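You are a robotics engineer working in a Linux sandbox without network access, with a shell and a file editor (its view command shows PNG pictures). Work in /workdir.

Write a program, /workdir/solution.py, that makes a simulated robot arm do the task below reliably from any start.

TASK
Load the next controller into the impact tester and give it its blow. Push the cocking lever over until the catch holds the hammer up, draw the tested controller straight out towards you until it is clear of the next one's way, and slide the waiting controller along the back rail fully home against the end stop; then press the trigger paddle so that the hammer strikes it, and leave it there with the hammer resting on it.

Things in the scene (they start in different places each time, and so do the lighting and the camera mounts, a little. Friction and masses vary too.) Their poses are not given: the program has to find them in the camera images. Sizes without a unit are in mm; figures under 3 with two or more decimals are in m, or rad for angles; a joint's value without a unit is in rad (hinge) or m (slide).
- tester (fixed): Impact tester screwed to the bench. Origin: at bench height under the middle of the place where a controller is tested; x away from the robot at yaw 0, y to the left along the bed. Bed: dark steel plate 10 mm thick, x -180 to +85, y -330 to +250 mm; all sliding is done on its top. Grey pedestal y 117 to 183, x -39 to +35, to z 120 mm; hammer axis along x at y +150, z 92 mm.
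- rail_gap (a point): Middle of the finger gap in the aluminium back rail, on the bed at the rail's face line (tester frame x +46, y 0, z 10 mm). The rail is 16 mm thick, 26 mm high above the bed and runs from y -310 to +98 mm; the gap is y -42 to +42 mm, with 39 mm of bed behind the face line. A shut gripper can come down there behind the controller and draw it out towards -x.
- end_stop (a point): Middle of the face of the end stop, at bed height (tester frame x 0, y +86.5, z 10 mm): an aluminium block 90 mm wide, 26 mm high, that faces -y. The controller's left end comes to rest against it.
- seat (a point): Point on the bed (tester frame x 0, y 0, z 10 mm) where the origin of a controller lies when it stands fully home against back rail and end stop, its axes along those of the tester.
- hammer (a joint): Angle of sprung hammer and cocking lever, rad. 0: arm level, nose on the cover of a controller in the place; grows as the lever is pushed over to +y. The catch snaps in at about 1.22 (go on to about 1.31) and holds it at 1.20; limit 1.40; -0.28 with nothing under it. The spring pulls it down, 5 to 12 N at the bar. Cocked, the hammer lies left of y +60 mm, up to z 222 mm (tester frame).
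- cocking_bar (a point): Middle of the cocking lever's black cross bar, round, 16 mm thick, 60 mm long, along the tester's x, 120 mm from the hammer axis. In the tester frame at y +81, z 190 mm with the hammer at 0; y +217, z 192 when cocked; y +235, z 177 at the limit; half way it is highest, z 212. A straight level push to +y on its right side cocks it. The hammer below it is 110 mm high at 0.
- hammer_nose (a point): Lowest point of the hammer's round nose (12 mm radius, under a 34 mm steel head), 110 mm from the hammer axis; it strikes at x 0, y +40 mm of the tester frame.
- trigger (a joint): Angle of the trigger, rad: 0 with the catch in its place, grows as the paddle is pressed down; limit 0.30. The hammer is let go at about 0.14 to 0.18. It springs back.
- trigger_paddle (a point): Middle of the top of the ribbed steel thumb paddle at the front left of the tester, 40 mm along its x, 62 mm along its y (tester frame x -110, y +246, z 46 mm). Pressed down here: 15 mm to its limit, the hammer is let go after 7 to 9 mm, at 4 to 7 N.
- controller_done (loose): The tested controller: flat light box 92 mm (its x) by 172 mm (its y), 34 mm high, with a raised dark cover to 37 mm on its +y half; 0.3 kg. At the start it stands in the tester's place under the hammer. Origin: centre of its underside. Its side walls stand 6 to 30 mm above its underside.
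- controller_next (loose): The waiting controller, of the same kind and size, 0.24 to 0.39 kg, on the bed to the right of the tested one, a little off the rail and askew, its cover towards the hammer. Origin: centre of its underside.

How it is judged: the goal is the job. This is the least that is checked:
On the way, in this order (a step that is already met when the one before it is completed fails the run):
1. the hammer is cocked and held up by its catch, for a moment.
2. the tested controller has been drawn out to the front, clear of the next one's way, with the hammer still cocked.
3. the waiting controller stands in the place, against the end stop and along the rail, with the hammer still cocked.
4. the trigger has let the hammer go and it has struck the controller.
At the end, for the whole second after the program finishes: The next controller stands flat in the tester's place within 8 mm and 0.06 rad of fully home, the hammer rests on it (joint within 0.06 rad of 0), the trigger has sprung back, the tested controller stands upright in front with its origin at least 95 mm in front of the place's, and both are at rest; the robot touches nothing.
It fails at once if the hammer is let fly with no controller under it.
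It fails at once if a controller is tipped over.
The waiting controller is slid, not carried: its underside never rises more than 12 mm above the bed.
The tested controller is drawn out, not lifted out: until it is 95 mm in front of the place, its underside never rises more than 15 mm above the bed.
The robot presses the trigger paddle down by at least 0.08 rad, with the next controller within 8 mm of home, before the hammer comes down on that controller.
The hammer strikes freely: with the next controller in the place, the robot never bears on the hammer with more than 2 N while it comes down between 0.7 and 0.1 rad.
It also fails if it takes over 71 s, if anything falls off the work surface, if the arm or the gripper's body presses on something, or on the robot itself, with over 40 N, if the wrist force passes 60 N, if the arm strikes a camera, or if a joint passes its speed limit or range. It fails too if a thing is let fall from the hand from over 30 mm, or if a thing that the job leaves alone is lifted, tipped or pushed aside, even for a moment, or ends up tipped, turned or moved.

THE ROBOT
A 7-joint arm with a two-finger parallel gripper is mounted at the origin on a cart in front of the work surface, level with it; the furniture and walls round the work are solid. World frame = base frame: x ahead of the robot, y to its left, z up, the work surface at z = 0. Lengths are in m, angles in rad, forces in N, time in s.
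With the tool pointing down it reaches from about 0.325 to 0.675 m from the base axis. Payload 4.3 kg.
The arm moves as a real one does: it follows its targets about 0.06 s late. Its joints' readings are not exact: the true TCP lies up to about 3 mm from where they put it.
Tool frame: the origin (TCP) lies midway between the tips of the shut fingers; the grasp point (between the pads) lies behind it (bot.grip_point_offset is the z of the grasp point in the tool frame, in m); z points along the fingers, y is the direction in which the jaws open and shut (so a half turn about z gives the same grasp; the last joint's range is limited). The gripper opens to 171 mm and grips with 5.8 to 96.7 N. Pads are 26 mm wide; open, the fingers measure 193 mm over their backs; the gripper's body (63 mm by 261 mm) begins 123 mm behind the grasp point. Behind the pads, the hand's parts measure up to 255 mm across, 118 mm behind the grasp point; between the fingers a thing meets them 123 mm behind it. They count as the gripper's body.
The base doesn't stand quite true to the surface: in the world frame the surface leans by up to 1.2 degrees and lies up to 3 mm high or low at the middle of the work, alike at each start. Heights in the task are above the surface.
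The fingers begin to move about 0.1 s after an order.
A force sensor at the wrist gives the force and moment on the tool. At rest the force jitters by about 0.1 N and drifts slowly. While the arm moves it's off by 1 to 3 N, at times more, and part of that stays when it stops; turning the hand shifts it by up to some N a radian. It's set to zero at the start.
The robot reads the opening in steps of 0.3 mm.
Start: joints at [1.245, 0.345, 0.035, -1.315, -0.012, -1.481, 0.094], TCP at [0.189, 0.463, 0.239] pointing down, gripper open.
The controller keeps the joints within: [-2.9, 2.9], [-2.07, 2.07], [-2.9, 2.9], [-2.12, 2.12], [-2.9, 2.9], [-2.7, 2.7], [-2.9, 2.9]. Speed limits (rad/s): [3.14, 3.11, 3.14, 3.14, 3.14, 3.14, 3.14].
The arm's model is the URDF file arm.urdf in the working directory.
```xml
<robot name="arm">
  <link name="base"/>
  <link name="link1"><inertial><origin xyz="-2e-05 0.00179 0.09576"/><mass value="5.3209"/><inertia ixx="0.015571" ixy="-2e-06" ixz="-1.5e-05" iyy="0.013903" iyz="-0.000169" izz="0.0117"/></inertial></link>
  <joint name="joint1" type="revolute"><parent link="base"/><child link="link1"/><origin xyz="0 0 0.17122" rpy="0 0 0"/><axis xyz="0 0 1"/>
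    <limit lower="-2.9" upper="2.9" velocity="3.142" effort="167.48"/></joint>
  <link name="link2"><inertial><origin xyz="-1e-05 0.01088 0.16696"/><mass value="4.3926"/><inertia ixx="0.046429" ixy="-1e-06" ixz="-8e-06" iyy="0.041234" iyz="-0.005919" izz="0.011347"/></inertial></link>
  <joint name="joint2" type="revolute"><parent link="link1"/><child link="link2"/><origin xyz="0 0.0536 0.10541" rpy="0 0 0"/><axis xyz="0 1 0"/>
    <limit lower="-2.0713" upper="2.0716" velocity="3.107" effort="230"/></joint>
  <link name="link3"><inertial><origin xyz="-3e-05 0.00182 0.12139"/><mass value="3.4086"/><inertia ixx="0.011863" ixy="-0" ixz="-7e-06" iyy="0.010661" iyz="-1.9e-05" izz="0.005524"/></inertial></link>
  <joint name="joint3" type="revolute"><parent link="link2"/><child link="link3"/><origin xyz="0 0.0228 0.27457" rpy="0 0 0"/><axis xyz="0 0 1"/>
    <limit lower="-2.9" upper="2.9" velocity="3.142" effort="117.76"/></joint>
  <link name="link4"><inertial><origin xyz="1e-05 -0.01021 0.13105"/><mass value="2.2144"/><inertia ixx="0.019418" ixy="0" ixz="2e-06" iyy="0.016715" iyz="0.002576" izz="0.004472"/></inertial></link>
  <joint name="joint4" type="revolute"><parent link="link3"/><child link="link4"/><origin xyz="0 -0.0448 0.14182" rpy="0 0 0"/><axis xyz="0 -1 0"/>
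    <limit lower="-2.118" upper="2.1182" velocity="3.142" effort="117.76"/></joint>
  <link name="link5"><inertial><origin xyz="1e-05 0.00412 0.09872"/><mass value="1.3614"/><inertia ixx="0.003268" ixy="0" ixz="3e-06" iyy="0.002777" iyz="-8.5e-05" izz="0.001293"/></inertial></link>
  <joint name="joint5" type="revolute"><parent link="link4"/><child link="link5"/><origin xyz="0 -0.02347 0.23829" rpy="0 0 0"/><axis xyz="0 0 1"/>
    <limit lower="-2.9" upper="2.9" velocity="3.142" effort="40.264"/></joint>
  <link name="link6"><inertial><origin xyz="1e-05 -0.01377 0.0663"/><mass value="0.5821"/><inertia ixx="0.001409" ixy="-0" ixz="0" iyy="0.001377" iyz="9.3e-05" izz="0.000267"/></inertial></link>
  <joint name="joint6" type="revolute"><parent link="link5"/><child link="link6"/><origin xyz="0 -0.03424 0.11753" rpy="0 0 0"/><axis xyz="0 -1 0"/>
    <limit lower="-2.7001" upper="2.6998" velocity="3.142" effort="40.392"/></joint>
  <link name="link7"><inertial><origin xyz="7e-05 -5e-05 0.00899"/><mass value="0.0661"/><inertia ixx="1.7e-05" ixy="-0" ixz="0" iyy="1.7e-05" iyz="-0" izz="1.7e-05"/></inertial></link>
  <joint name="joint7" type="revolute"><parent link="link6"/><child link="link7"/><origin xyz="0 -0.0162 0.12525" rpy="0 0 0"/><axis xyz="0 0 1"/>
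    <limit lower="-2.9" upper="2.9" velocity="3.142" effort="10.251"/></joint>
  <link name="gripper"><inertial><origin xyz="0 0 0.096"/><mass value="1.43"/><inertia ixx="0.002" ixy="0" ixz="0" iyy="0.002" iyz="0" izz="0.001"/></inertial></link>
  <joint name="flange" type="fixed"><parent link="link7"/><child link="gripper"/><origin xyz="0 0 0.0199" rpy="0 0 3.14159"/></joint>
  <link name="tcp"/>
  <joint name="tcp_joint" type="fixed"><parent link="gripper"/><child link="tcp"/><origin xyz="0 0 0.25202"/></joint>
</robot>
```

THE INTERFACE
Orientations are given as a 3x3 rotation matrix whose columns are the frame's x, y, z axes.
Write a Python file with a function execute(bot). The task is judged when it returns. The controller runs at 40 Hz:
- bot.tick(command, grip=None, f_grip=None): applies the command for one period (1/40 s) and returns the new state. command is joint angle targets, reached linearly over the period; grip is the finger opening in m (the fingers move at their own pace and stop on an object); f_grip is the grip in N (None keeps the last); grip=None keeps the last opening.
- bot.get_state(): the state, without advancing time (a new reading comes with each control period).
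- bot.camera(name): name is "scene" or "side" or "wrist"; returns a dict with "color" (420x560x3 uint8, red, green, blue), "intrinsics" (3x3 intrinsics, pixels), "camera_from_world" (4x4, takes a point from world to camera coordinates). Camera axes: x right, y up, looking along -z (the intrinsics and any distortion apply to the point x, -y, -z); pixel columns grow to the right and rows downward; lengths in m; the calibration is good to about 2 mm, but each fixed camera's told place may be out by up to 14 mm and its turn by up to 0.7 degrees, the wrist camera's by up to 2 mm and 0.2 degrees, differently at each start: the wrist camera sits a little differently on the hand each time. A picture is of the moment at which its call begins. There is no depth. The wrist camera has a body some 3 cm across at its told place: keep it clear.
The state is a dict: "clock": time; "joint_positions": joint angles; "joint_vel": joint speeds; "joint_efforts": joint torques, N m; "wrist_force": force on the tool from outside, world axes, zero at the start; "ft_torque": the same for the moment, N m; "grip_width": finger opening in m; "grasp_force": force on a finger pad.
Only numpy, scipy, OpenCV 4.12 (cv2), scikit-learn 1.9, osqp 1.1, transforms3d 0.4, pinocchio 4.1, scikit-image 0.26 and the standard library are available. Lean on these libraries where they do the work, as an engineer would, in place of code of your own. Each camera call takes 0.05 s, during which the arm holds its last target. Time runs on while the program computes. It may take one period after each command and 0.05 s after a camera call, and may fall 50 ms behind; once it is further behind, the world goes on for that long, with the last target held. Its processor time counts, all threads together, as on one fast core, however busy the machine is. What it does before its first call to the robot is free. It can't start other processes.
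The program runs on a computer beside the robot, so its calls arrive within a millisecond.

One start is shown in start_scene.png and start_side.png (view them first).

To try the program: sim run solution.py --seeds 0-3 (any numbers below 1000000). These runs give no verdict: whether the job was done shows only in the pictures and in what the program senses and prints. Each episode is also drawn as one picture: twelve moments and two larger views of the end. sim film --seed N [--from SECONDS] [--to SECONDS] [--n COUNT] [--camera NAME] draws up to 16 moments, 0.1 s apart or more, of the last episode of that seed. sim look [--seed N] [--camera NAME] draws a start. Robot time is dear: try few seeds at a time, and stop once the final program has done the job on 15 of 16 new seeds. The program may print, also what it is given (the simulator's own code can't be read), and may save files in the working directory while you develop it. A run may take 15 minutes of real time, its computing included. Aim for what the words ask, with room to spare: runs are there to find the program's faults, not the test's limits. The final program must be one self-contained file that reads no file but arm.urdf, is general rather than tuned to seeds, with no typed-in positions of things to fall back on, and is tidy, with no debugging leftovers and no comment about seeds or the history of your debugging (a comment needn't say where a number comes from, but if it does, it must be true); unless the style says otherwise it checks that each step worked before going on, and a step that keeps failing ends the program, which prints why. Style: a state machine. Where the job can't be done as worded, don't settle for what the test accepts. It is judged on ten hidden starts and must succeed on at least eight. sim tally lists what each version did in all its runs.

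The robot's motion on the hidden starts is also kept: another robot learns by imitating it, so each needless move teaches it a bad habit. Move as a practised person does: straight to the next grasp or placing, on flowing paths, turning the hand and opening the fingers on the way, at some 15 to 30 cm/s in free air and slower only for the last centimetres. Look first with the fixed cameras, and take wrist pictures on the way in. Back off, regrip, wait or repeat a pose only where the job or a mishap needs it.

View /workdir/start_scene.png

View /workdir/start_side.png

```bash
cd /workdir; ls -la; sim --help; cat arm.urdf | head -50; nproc; which python python3; python3 -c "import matplotlib; print(1)"
```

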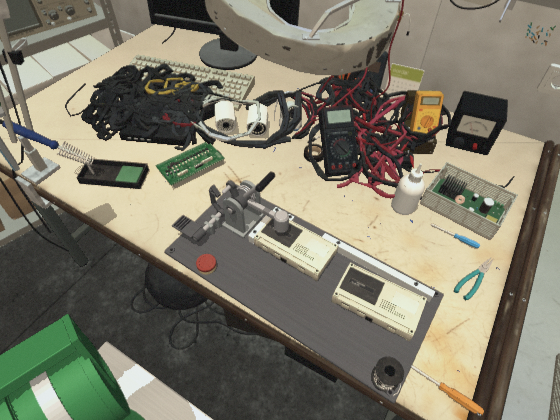

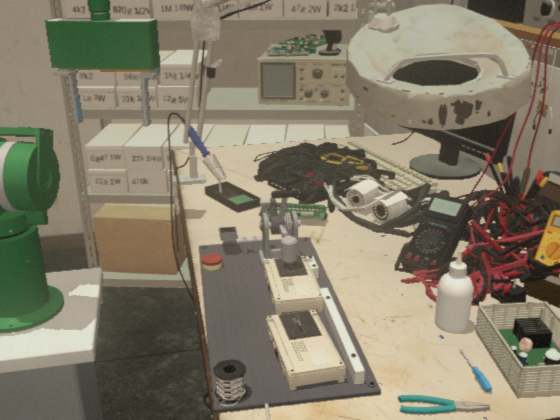

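```text
total 800
drwxr-xr-x  3 agent agent   4096 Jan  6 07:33 .
drwxr-xr-x 23 root  root    4096 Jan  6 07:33 ..
-rw-r--r--  1 agent agent   3476 Jan  1  1970 arm.urdf
drwxr-xr-x  2 agent agent   4096 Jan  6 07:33 pics
-rw-r--r--  1 agent agent 422434 Jan  1  1970 start_scene.png
-rw-r--r--  1 agent agent 374414 Jan  1  1970 start_side.png
usage: sim [-h] {run,look,film,tally} ...

positional arguments:
  {run,look,film,tally}

options:
  -h, --help            show this help message and exit
<robot name="arm">
  <link name="base"/>
  <link name="link1"><inertial><origin xyz="-2e-05 0.00179 0.09576"/><mass value="5.3209"/><inertia ixx="0.015571" ixy="-2e-06" ixz="-1.5e-05" iyy="0.013903" iyz="-0.000169" izz="0.0117"/></inertial></link>
  <joint name="joint1" type="revolute"><parent link="base"/><child link="link1"/><origin xyz="0 0 0.17122" rpy="0 0 0"/><axis xyz="0 0 1"/>
    <limit lower="-2.9" upper="2.9" velocity="3.142" effort="167.48"/></joint>
  <link name="link2"><inertial><origin xyz="-1e-05 0.01088 0.16696"/><mass value="4.3926"/><inertia ixx="0.046429" ixy="-1e-06" ixz="-8e-06" iyy="0.041234" iyz="-0.005919" izz="0.011347"/></inertial></link>
  <joint name="joint2" type="revolute"><parent link="link1"/><child link="link2"/><origin xyz="0 0.0536 0.10541" rpy="0 0 0"/><axis xyz="0 1 0"/>
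    <limit lower="-2.0713" upper="2.0716" velocity="3.107" effort="230"/></joint>
  <link name="link3"><inertial><origin xyz="-3e-05 0.00182 0.12139"/><mass value="3.4086"/><inertia ixx="0.011863" ixy="-0" ixz="-7e-06" iyy="0.010661" iyz="-1.9e-05" izz="0.005524"/></inertial></link>
  <joint name="joint3" type="revolute"><parent link="link2"/><child link="link3"/><origin xyz="0 0.0228 0.27457" rpy="0 0 0"/><axis xyz="0 0 1"/>
    <limit lower="-2.9" upper="2.9" velocity="3.142" effort="117.76"/></joint>
  <link name="link4"><inertial><origin xyz="1e-05 -0.01021 0.13105"/><mass value="2.2144"/><inertia ixx="0.019418" ixy="0" ixz="2e-06" iyy="0.016715" iyz="0.002576" izz="0.004472"/></inertial></link>
  <joint name="joint4" type="revolute"><parent link="link3"/><child link="link4"/><origin xyz="0 -0.0448 0.14182" rpy="0 0 0"/><axis xyz="0 -1 0"/>
    <limit lower="-2.118" upper="2.1182" velocity="3.142" effort="117.76"/></joint>
  <link name="link5"><inertial><origin xyz="1e-05 0.00412 0.09872"/><mass value="1.3614"/><inertia ixx="0.003268" ixy="0" ixz="3e-06" iyy="0.002777" iyz="-8.5e-05" izz="0.001293"/></inertial></link>
  <joint name="joint5" type="revolute"><parent link="link4"/><child link="link5"/><origin xyz="0 -0.02347 0.23829" rpy="0 0 0"/><axis xyz="0 0 1"/>
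    <limit lower="-2.9" upper="2.9" velocity="3.142" effort="40.264"/></joint>
  <link name="link6"><inertial><origin xyz="1e-05 -0.01377 0.0663"/><mass value="0.5821"/><inertia ixx="0.001409" ixy="-0" ixz="0" iyy="0.001377" iyz="9.3e-05" izz="0.000267"/></inertial></link>
  <joint name="joint6" type="revolute"><parent link="link5"/><child link="link6"/><origin xyz="0 -0.03424 0.11753" rpy="0 0 0"/><axis xyz="0 -1 0"/>
    <limit lower="-2.7001" upper="2.6998" velocity="3.142" effort="40.392"/></joint>
  <link name="link7"><inertial><origin xyz="7e-05 -5e-05 0.00899"/><mass value="0.0661"/><inertia ixx="1.7e-05" ixy="-0" ixz="0" iyy="1.7e-05" iyz="-0" izz="1.7e-05"/></inertial></link>
  <joint name="joint7" type="revolute"><parent link="link6"/><child link="link7"/><origin xyz="0 -0.0162 0.12525" rpy="0 0 0"/><axis xyz="0 0 1"/>
    <limit lower="-2.9" upper="2.9" velocity="3.142" effort="10.251"/></joint>
  <link name="gripper"><inertial><origin xyz="0 0 0.096"/><mass value="1.43"/><inertia ixx="0.002" ixy="0" ixz="0" iyy="0.002" iyz="0" izz="0.001"/></inertial></link>
  <joint name="flange" type="fixed"><parent link="link7"/><child link="gripper"/><origin xyz="0 0 0.0199" rpy="0 0 3.14159"/></joint>
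  <link name="tcp"/>
  <joint name="tcp_joint" type="fixed"><parent link="gripper"/><child link="tcp"/><origin xyz="0 0 0.25202"/></joint>
</robot>4
/bin/python
/bin/python3
Traceback (most recent call last):
  File "<string>", line 1, in <module>
    import matplotlib; print(1)
    ^^^^^^^^^^^^^^^^^
ModuleNotFoundError: No module named 'matplotlib'
```

```bash
cd /workdir; for c in run look film tally; do sim $c --help; done; ls pics; sim look --seed 1; sim look --seed 1 --camera wrist; ls pics
```

```text
usage: sim run [-h] [--seeds SEEDS] [--film] program

positional arguments:
  program

options:
  -h, --help     show this help message and exit
  --seeds SEEDS
  --film
usage: sim look [-h] [--seed SEED] [--camera CAMERA]

options:
  -h, --help       show this help message and exit
  --seed SEED
  --camera CAMERA
usage: sim film [-h] [--seed SEED] [--from START] [--to STOP] [--n N]
                [--camera CAMERA]

options:
  -h, --help       show this help message and exit
  --seed SEED
  --from START
  --to STOP
  --n N
  --camera CAMERA
usage: sim tally [-h] [program]

positional arguments:
  program

options:
  -h, --help  show this help message and exit
picture: /workdir/pics/look_1.png
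picture: /workdir/pics/look_2.png
look_1.png
look_2.png
```

View /workdir/pics/look_1.png

View /workdir/pics/look_2.png

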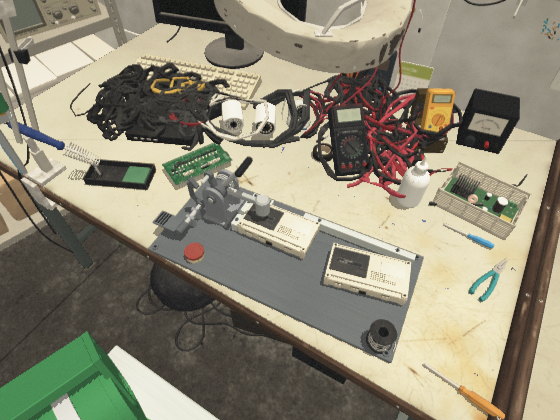

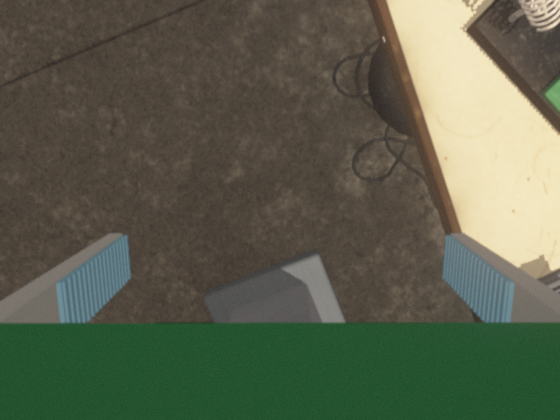

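```bash
cd /workdir; mkdir -p dev data; cat > dev/cap.py <<'E'
import numpy as np, pickle, time, os, glob
def execute(bot):
    d={n:bot.camera(n) for n in ("scene","side","wrist")}
    d['state']=bot.get_state()
    k=len(glob.glob('/workdir/data/cap_*.pkl'))
    import random
    pickle.dump(d,open('/workdir/data/cap_%d.pkl'%time.time_ns(),'wb'))
    np.set_printoptions(precision=4,suppress=True)
    print(bot.grip_point_offset, d['state'])
    for n in ("scene","side","wrist"):
        print(n,[k for k in d[n]],d[n]['intrinsics'],np.linalg.inv(d[n]['camera_from_world']))
E
time sim run dev/cap.py --seeds 0-1; ls data pics
```

```text
seed 0: ran (1.45 s)
  peaks (forces smoothed over 0.04 s; joint_speed as a share of its limit): {'wrist_N': 0.03, 'joint_speed': 0.0}
  printed:
    -0.0115 {'clock': 0.15, 'joint_positions': array([ 1.2448,  0.3461,  0.0345, -1.316 , -0.0116, -1.4809,  0.0943]), 'joint_vel': array([-0.0015,  0.0004, -0.0007, -0.    , -0.    , -0.0015, -0.0011]), 'joint_efforts': array([ -0.2178, -28.8453,  -1.3008,  14.4924,  -0.98  ,   0.0659,
             0.0059]), 'wrist_force': array([-0.0161,  0.0828, -0.0591]), 'ft_torque': array([ 0.0111,  0.0039, -0.0015]), 'grasp_force': 0.0, 'grip_width': 0.17080800000000002}
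    scene ['color', 'intrinsics', 'camera_from_world'] [[397.8358   0.     276.4356]
     [  0.     397.8358 204.6965]
     [  0.       0.       1.    ]] [[ 0.5093  0.6856 -0.5201  0.0629]
     [-0.8603  0.3917 -0.3261 -0.2799]
     [-0.0198  0.6136  0.7894  0.7934]
     [ 0.      0.      0.      1.    ]]
    side ['color', 'intrinsics', 'camera_from_world'] [[642.9164   0.     278.8881]
     [  0.     642.9164 218.4085]
     [  0.       0.       1.    ]] [[ 0.9811  0.1107 -0.1586  0.2975]
     [-0.1905  0.4106 -0.8917 -1.1665]
     [-0.0336  0.9051  0.4239  0.6891]
     [ 0.      0.      0.      1.    ]]
    wrist ['color', 'intrinsics', 'camera_from_world'] [[443.5591   0.     289.4792]
     [  0.     443.5591 210.8787]
     [  0.       0.       1.    ]] [[ 0.9256  0.3697  0.081   0.218 ]
     [-0.3784  0.9039  0.1991  0.5322]
     [ 0.0004 -0.215   0.9766  0.4702]
     [ 0.      0.      0.      1.    ]]
seed 1: ran (1.45 s)
  peaks (forces smoothed over 0.04 s; joint_speed as a share of its limit): {'wrist_N': 0.03, 'joint_speed': 0.0}
  printed:
    -0.0115 {'clock': 0.15, 'joint_positions': array([ 1.2448,  0.346 ,  0.0345, -1.316 , -0.0116, -1.4809,  0.0943]), 'joint_vel': array([ 0.0005, -0.0025, -0.0006,  0.0002,  0.0013,  0.0004,  0.0008]), 'joint_efforts': array([ -0.2121, -28.8503,  -1.3287,  14.4894,  -1.011 ,   0.1115,
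             0.0179]), 'wrist_force': array([ 0.0763, -0.0073,  0.0075]), 'ft_torque': array([-0.0042, -0.0016, -0.0069]), 'grasp_force': 0.0, 'grip_width': 0.17080800000000002}
    scene ['color', 'intrinsics', 'camera_from_world'] [[397.8358   0.     276.4356]
     [  0.     397.8358 204.6965]
     [  0.       0.       1.    ]] [[ 0.5262  0.6599 -0.5363  0.0825]
     [-0.8503  0.4102 -0.3296 -0.2593]
     [ 0.0025  0.6295  0.777   0.7879]
     [ 0.      0.      0.      1.    ]]
    side ['color', 'intrinsics', 'camera_from_world'] [[642.9164   0.     278.8881]
     [  0.     642.9164 218.4085]
     [  0.       0.       1.    ]] [[ 0.9839  0.0981 -0.1493  0.3155]
     [-0.1776  0.4473 -0.8766 -1.1619]
     [-0.0192  0.889   0.4575  0.713 ]
     [ 0.      0.      0.      1.    ]]
    wrist ['color', 'intrinsics', 'camera_from_world'] [[443.5591   0.     289.4792]
     [  0.     443.5591 210.8787]
     [  0.       0.       1.    ]] [[ 0.9256  0.3697  0.081   0.218 ]
     [-0.3784  0.9039  0.1991  0.5322]
     [ 0.0004 -0.215   0.9766  0.4702]
     [ 0.      0.      0.      1.    ]]
2 run
data:
cap_1799220868026528200.pkl
cap_1799220868914973235.pkl

pics:
look_1.png
look_2.png

real	0m3.772s
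user	0m0.024s
sys	0m0.008s
```

```bash
cd /workdir; sed -i '/print/d;/for n in ("scene","side","wrist"):$/d' dev/cap.py; sim run dev/cap.py --seeds 2-11 | grep -c ran; cat > dev/m.py <<'E'
import pickle,glob,cv2,numpy as np
fs=sorted(glob.glob('data/cap_*.pkl'))
D=[pickle.load(open(f,'rb')) for f in fs]
for n,(a,b,c,d) in (('scene',(130,420,120,480)),('side',(160,420,130,450))):
    t=[cv2.resize(x[n]['color'][a:b,c:d,::-1],None,fx=1.4,fy=1.4,interpolation=cv2.INTER_CUBIC) for x in D]
    cv2.imwrite(f'pics/m_{n}.png',np.vstack([np.hstack(t[i:i+4]) for i in (0,4,8)]))
cv2.imwrite('pics/z_scene.png',cv2.resize(D[0]['scene']['color'][150:410,130:470,::-1],None,fx=4,fy=4,interpolation=cv2.INTER_CUBIC))
cv2.imwrite('pics/z_side.png',cv2.resize(D[0]['side']['color'][170:420,160:420,::-1],None,fx=4,fy=4,interpolation=cv2.INTER_CUBIC))
E
python dev/m.py
```

View /workdir/pics/m_scene.png

View /workdir/pics/m_side.png

View /workdir/pics/z_scene.png

View /workdir/pics/z_side.png

```text
10
```

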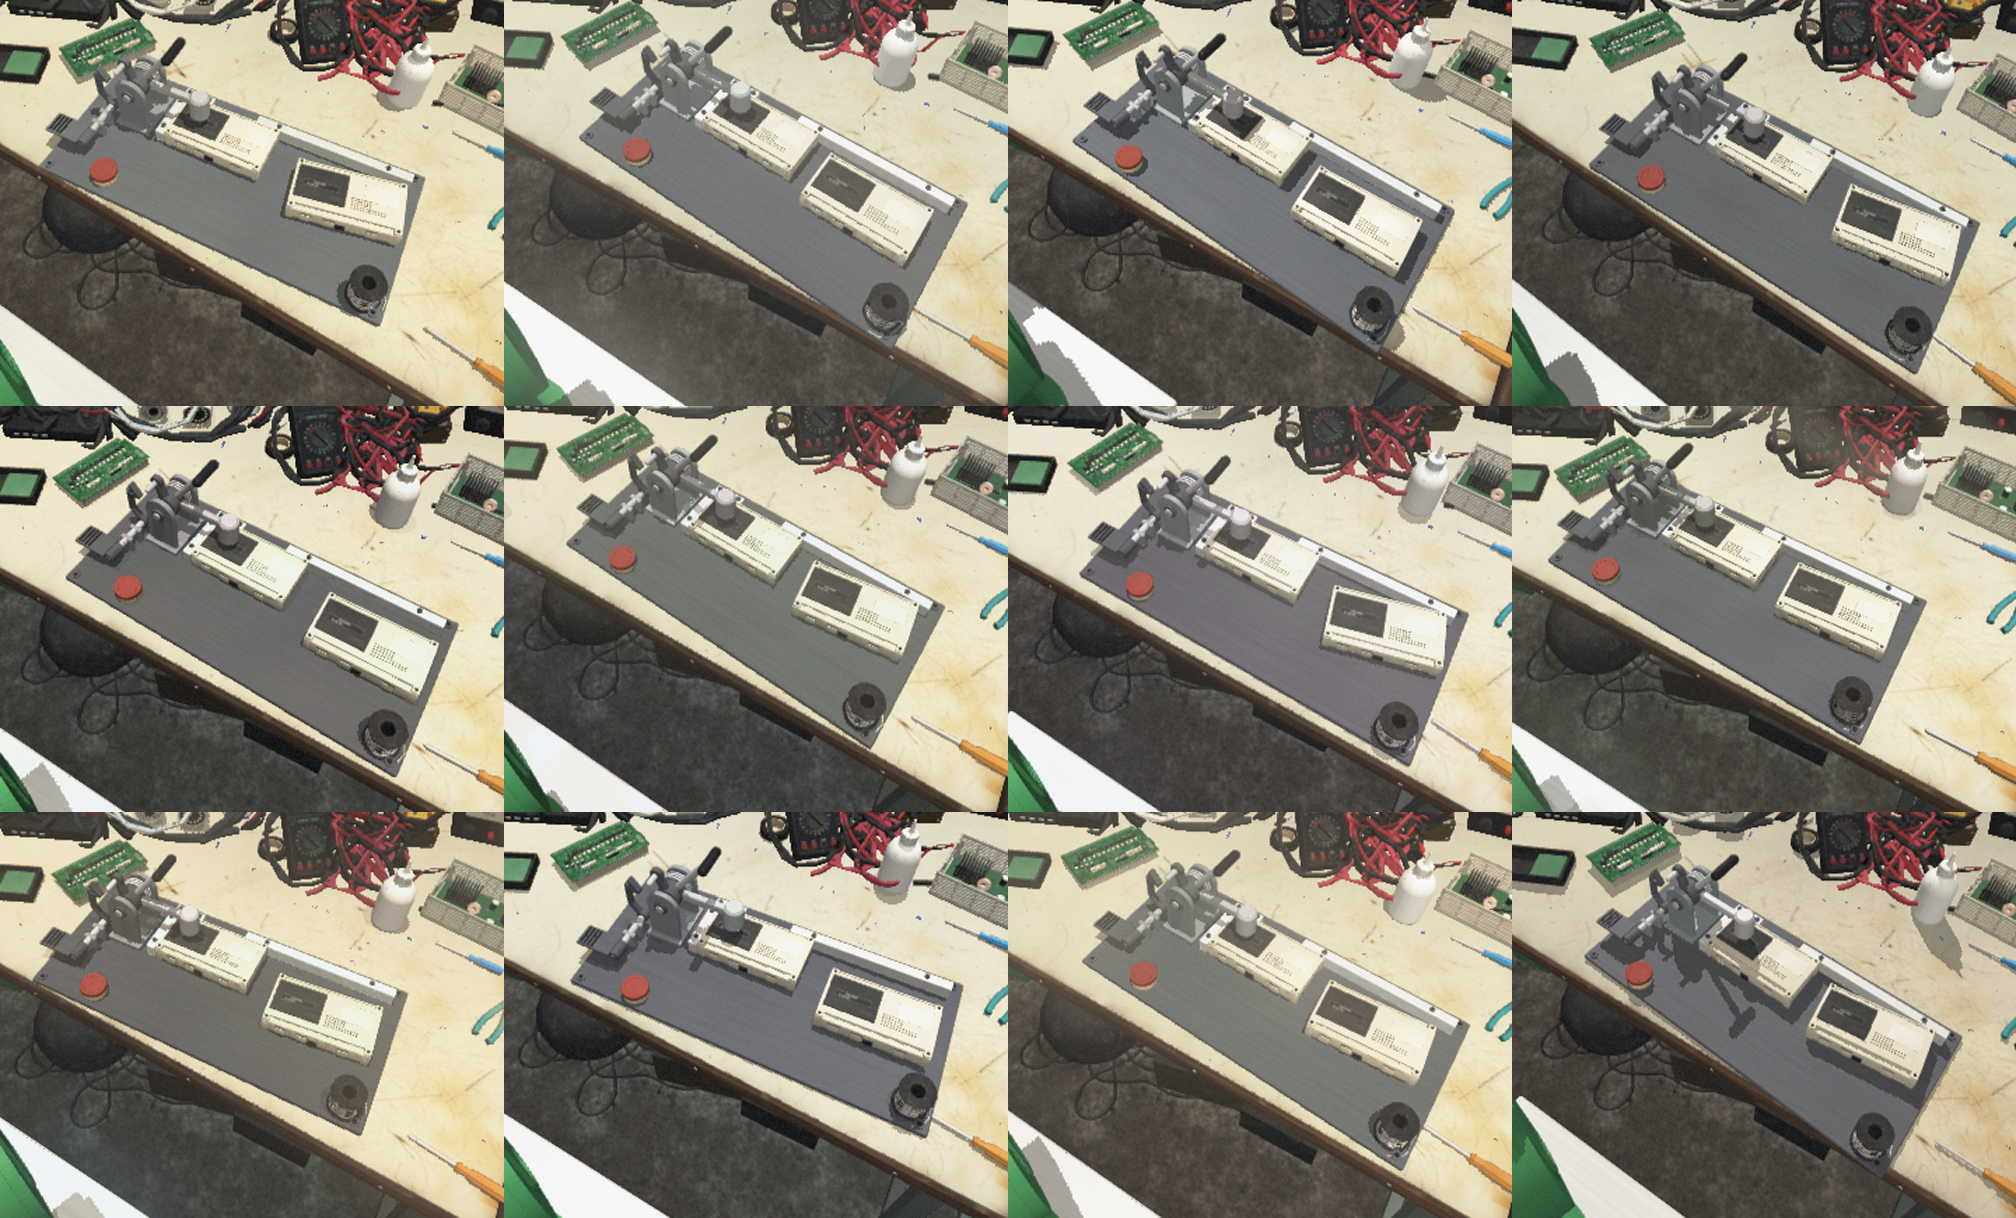

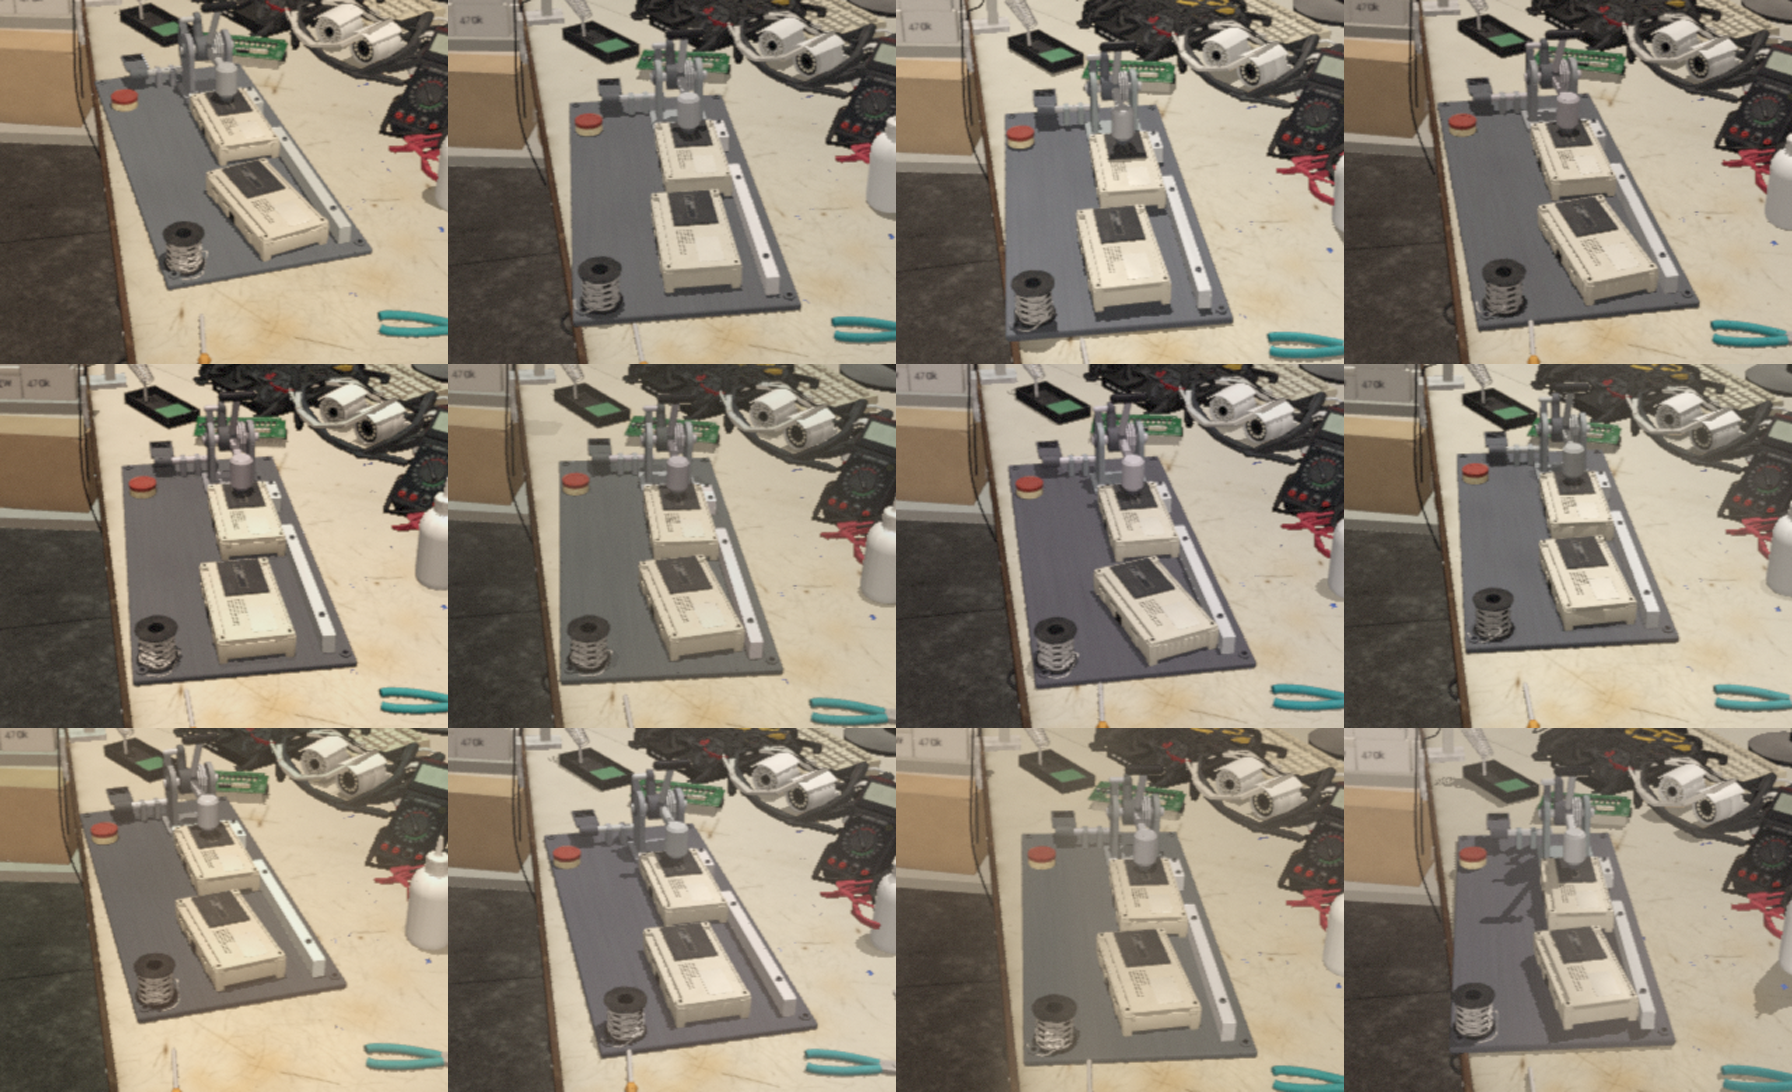

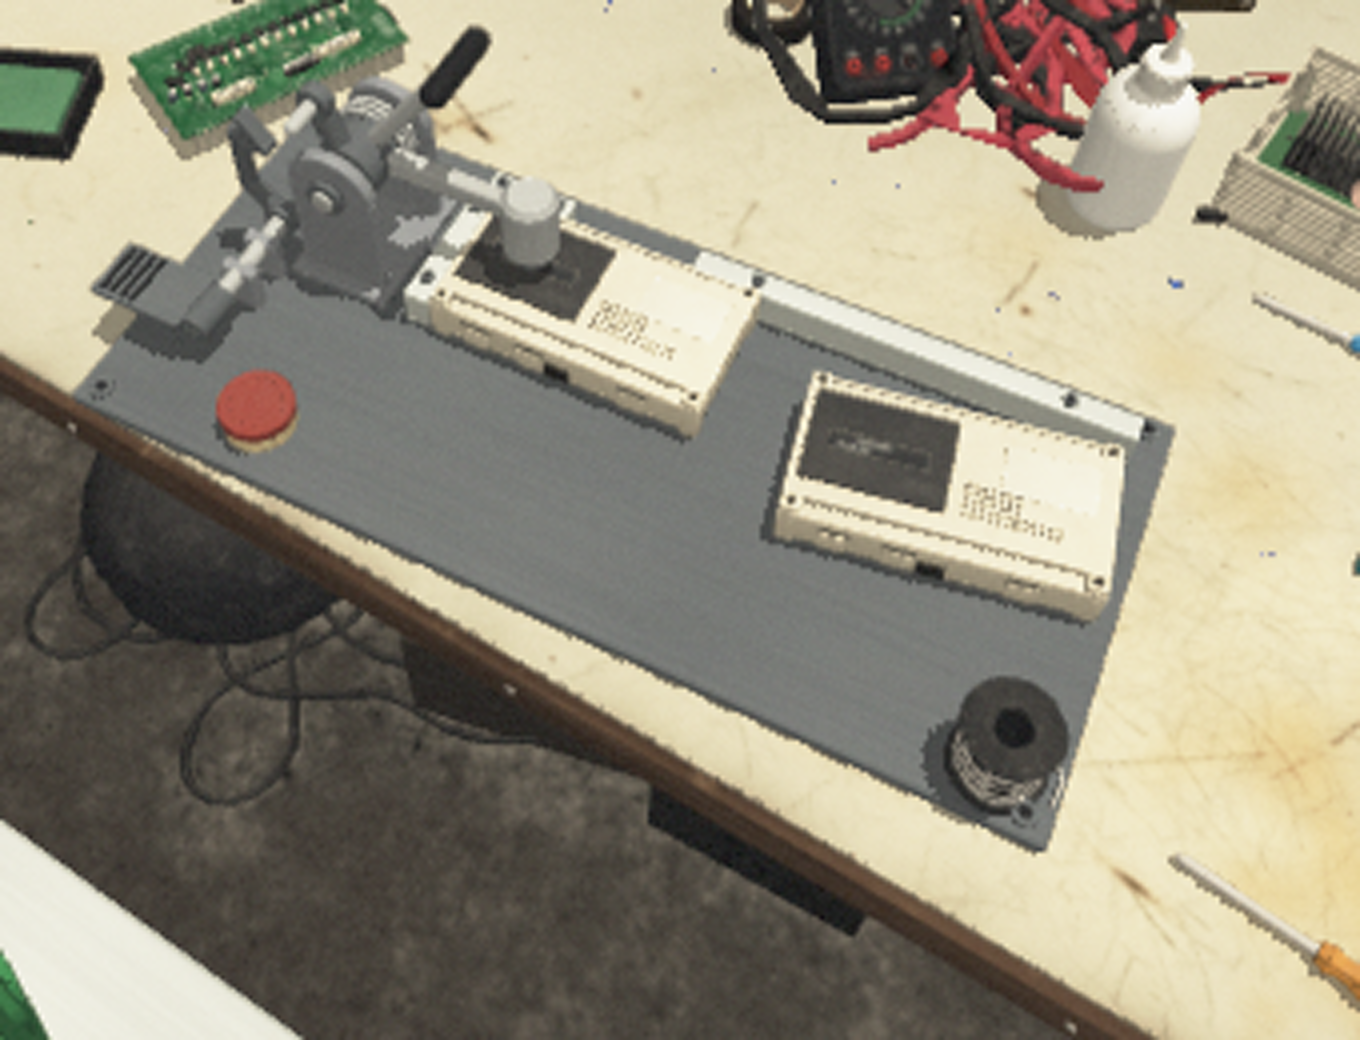

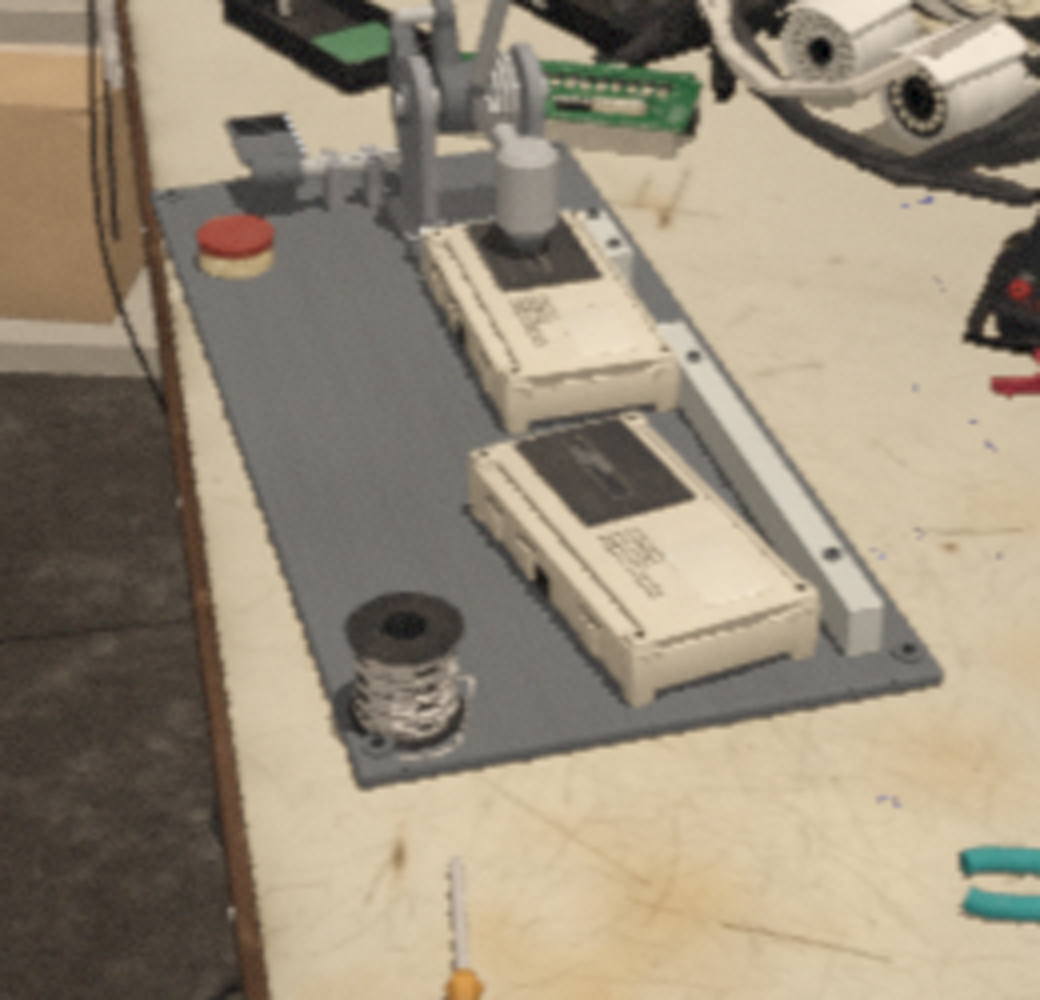

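```bash
cd /workdir; cat > dev/o.py <<'E'
import pickle,glob,cv2,numpy as np
fs=sorted(glob.glob('data/cap_*.pkl'))
D=[pickle.load(open(f,'rb')) for f in fs]
F=np.diag([1,-1,-1.])
def P(c): return c['intrinsics']@F@c['camera_from_world'][:3]
def ortho(c,z,r=0.001):
    A=np.array([[0,-r,0.9],[-r,0,0.5],[0,0,z],[0,0,1]])
    im=cv2.warpPerspective(c['color'][...,::-1].copy(),P(c)@A,(1000,650),flags=cv2.INTER_CUBIC|cv2.WARP_INVERSE_MAP)
    for i in range(0,1000,100): cv2.line(im,(i,0),(i,650),(0,255,0),1); cv2.putText(im,'%.1f'%(0.5-i/1000),(i,12),0,.4,(255,0,0))
    for i in range(0,650,100): cv2.line(im,(0,i),(1000,i),(0,255,0),1); cv2.putText(im,'%.1f'%(0.9-i/1000),(0,i),0,.4,(255,0,0))
    return im
cv2.imwrite('pics/o.png',np.vstack([np.hstack([ortho(D[i]['scene'],.044),ortho(D[i]['side'],.044)]) for i in (0,6)]))
def tri(d,a,b):
    X=cv2.triangulatePoints(P(d['scene']),P(d['side']),np.array(a,float),np.array(b,float)); return (X[:3]/X[3]).ravel().round(3)
cv2.imwrite('pics/o2.png',cv2.resize(np.hstack([D[0]['scene']['color'],D[0]['side']['color']])[...,::-1],None,fx=1.75,fy=1.75))
E
python dev/o.py
```

View /workdir/pics/o.png

View /workdir/pics/o2.png

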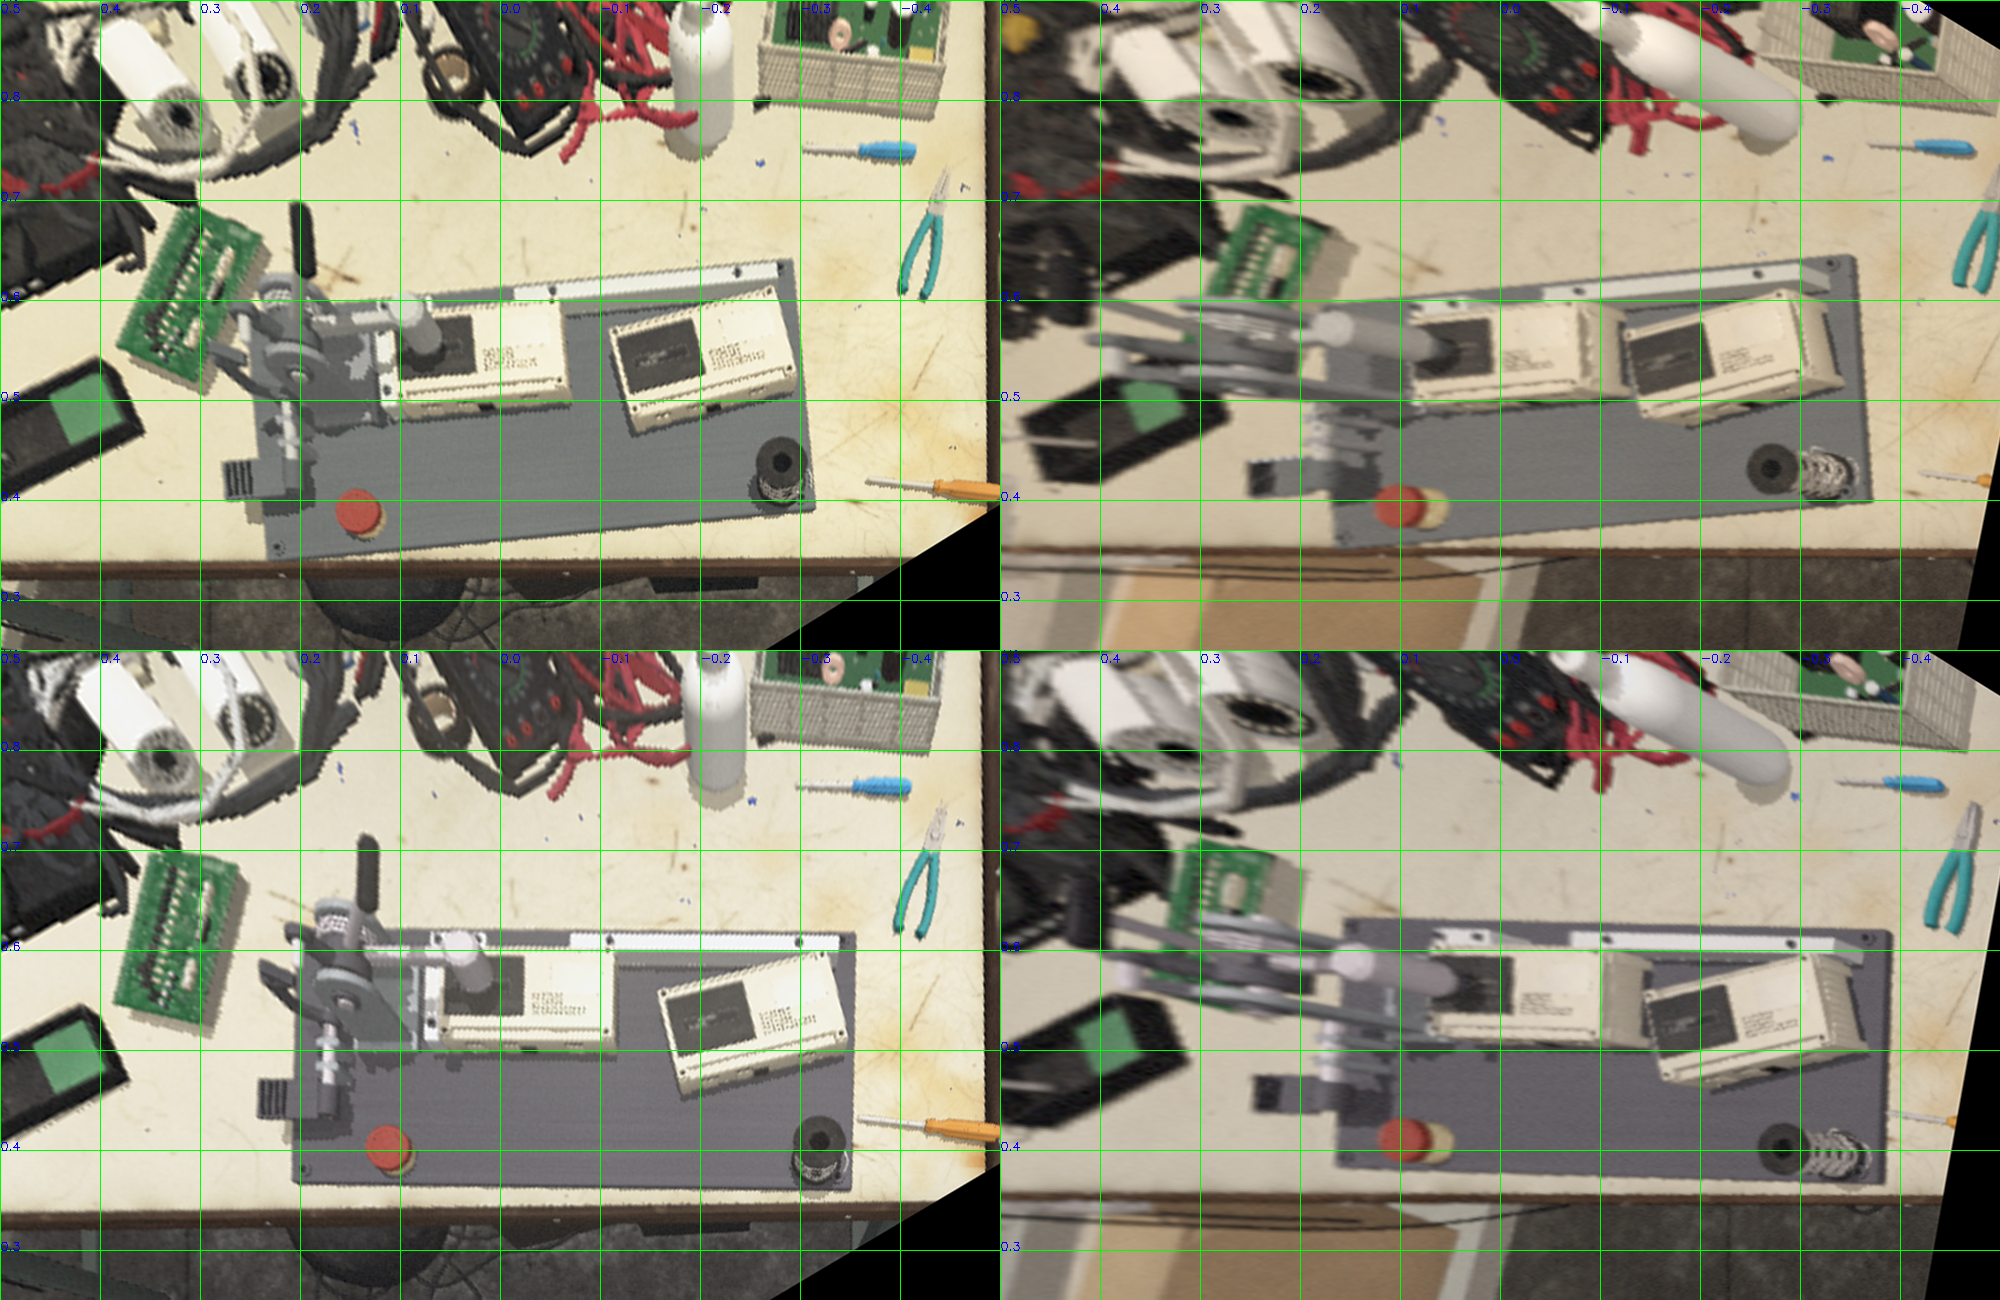

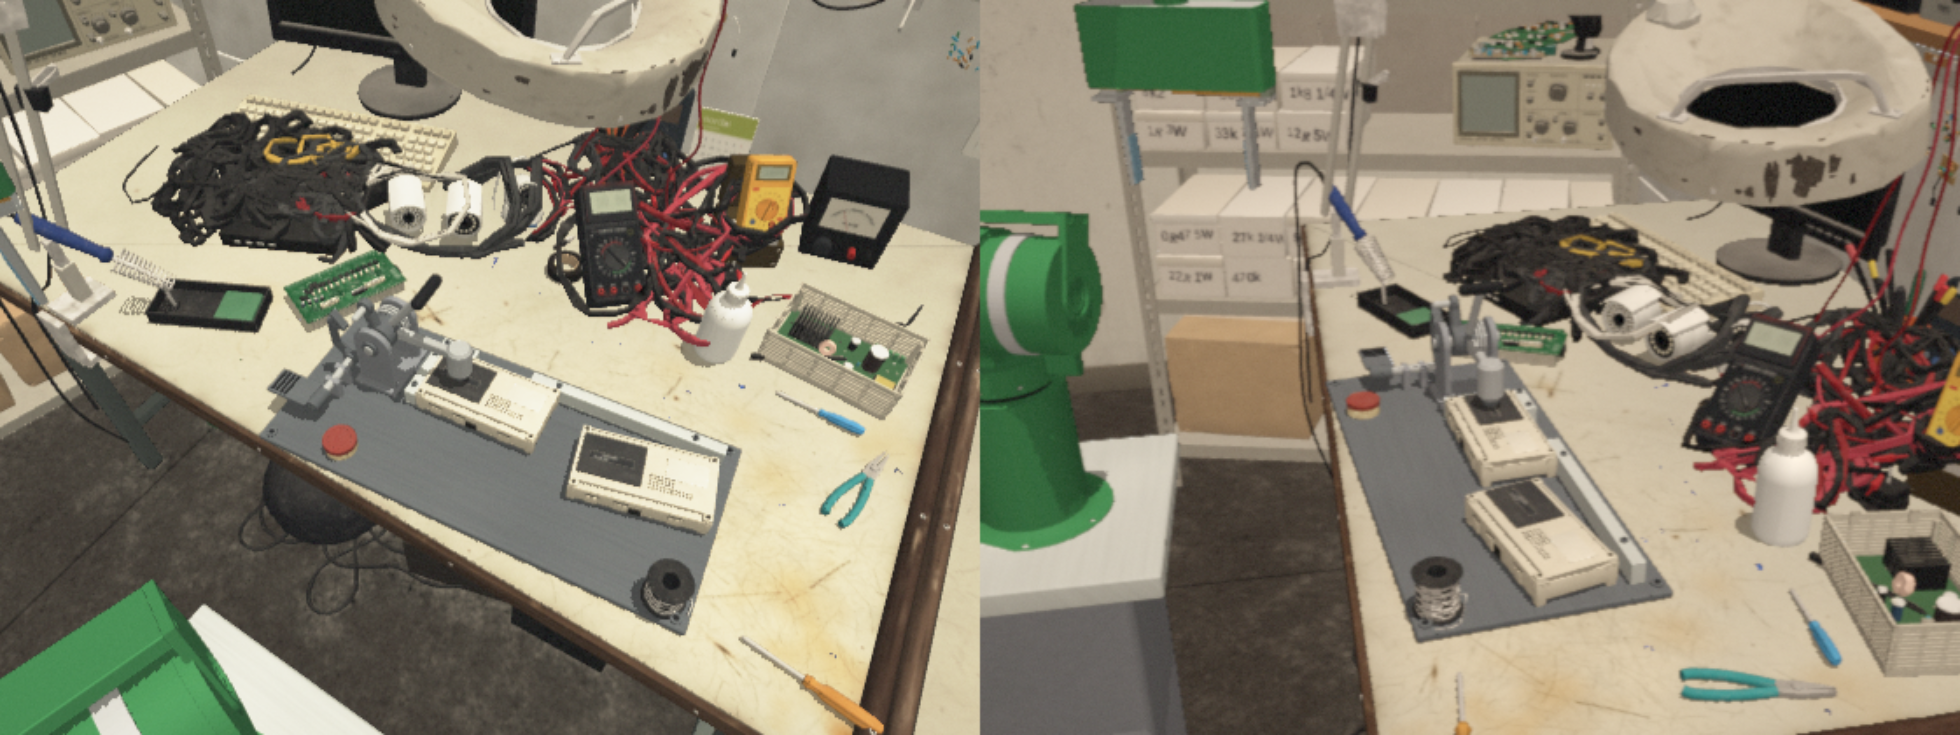

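```bash
cd /workdir; cat >> dev/o.py <<'E'
d=D[0]
def t(a,b):
    a=np.array(a)/1.75;b=(np.array(b)-[980,0])/1.75;X=tri(d,a,b)
    p=P(d['scene'])@np.r_[X,1];print(X,p[:2]/p[2]-a)
t((668,92),(1803,172));t((521,78),(1637,133));t((563,60),(1677,110));t((742,278),(1797,410));t((668,580),(1437,572));t((340,438),(1362,400));t((42,98),(1368,92));t((110,255),(1360,235))
E
python dev/o.py
```

```text
[ 0.886 -0.033  0.339] [ 1.50278677 -6.40130218]
[0.74  0.098 0.366] [-0.76507645  3.21490663]
[0.771 0.06  0.396] [ 0.61157727 -2.49727107]
[ 0.828 -0.202  0.141] [ 0.10085472 -0.87552265]
[ 0.432 -0.279  0.049] [-0.51406295  1.09166719]
[0.398 0.155 0.016] [-0.51972625  1.76051221]
[0.472 0.633 0.311] [-0.28873561  1.66566832]
[0.442 0.612 0.082] [-0.50416288  0.84986774]
```

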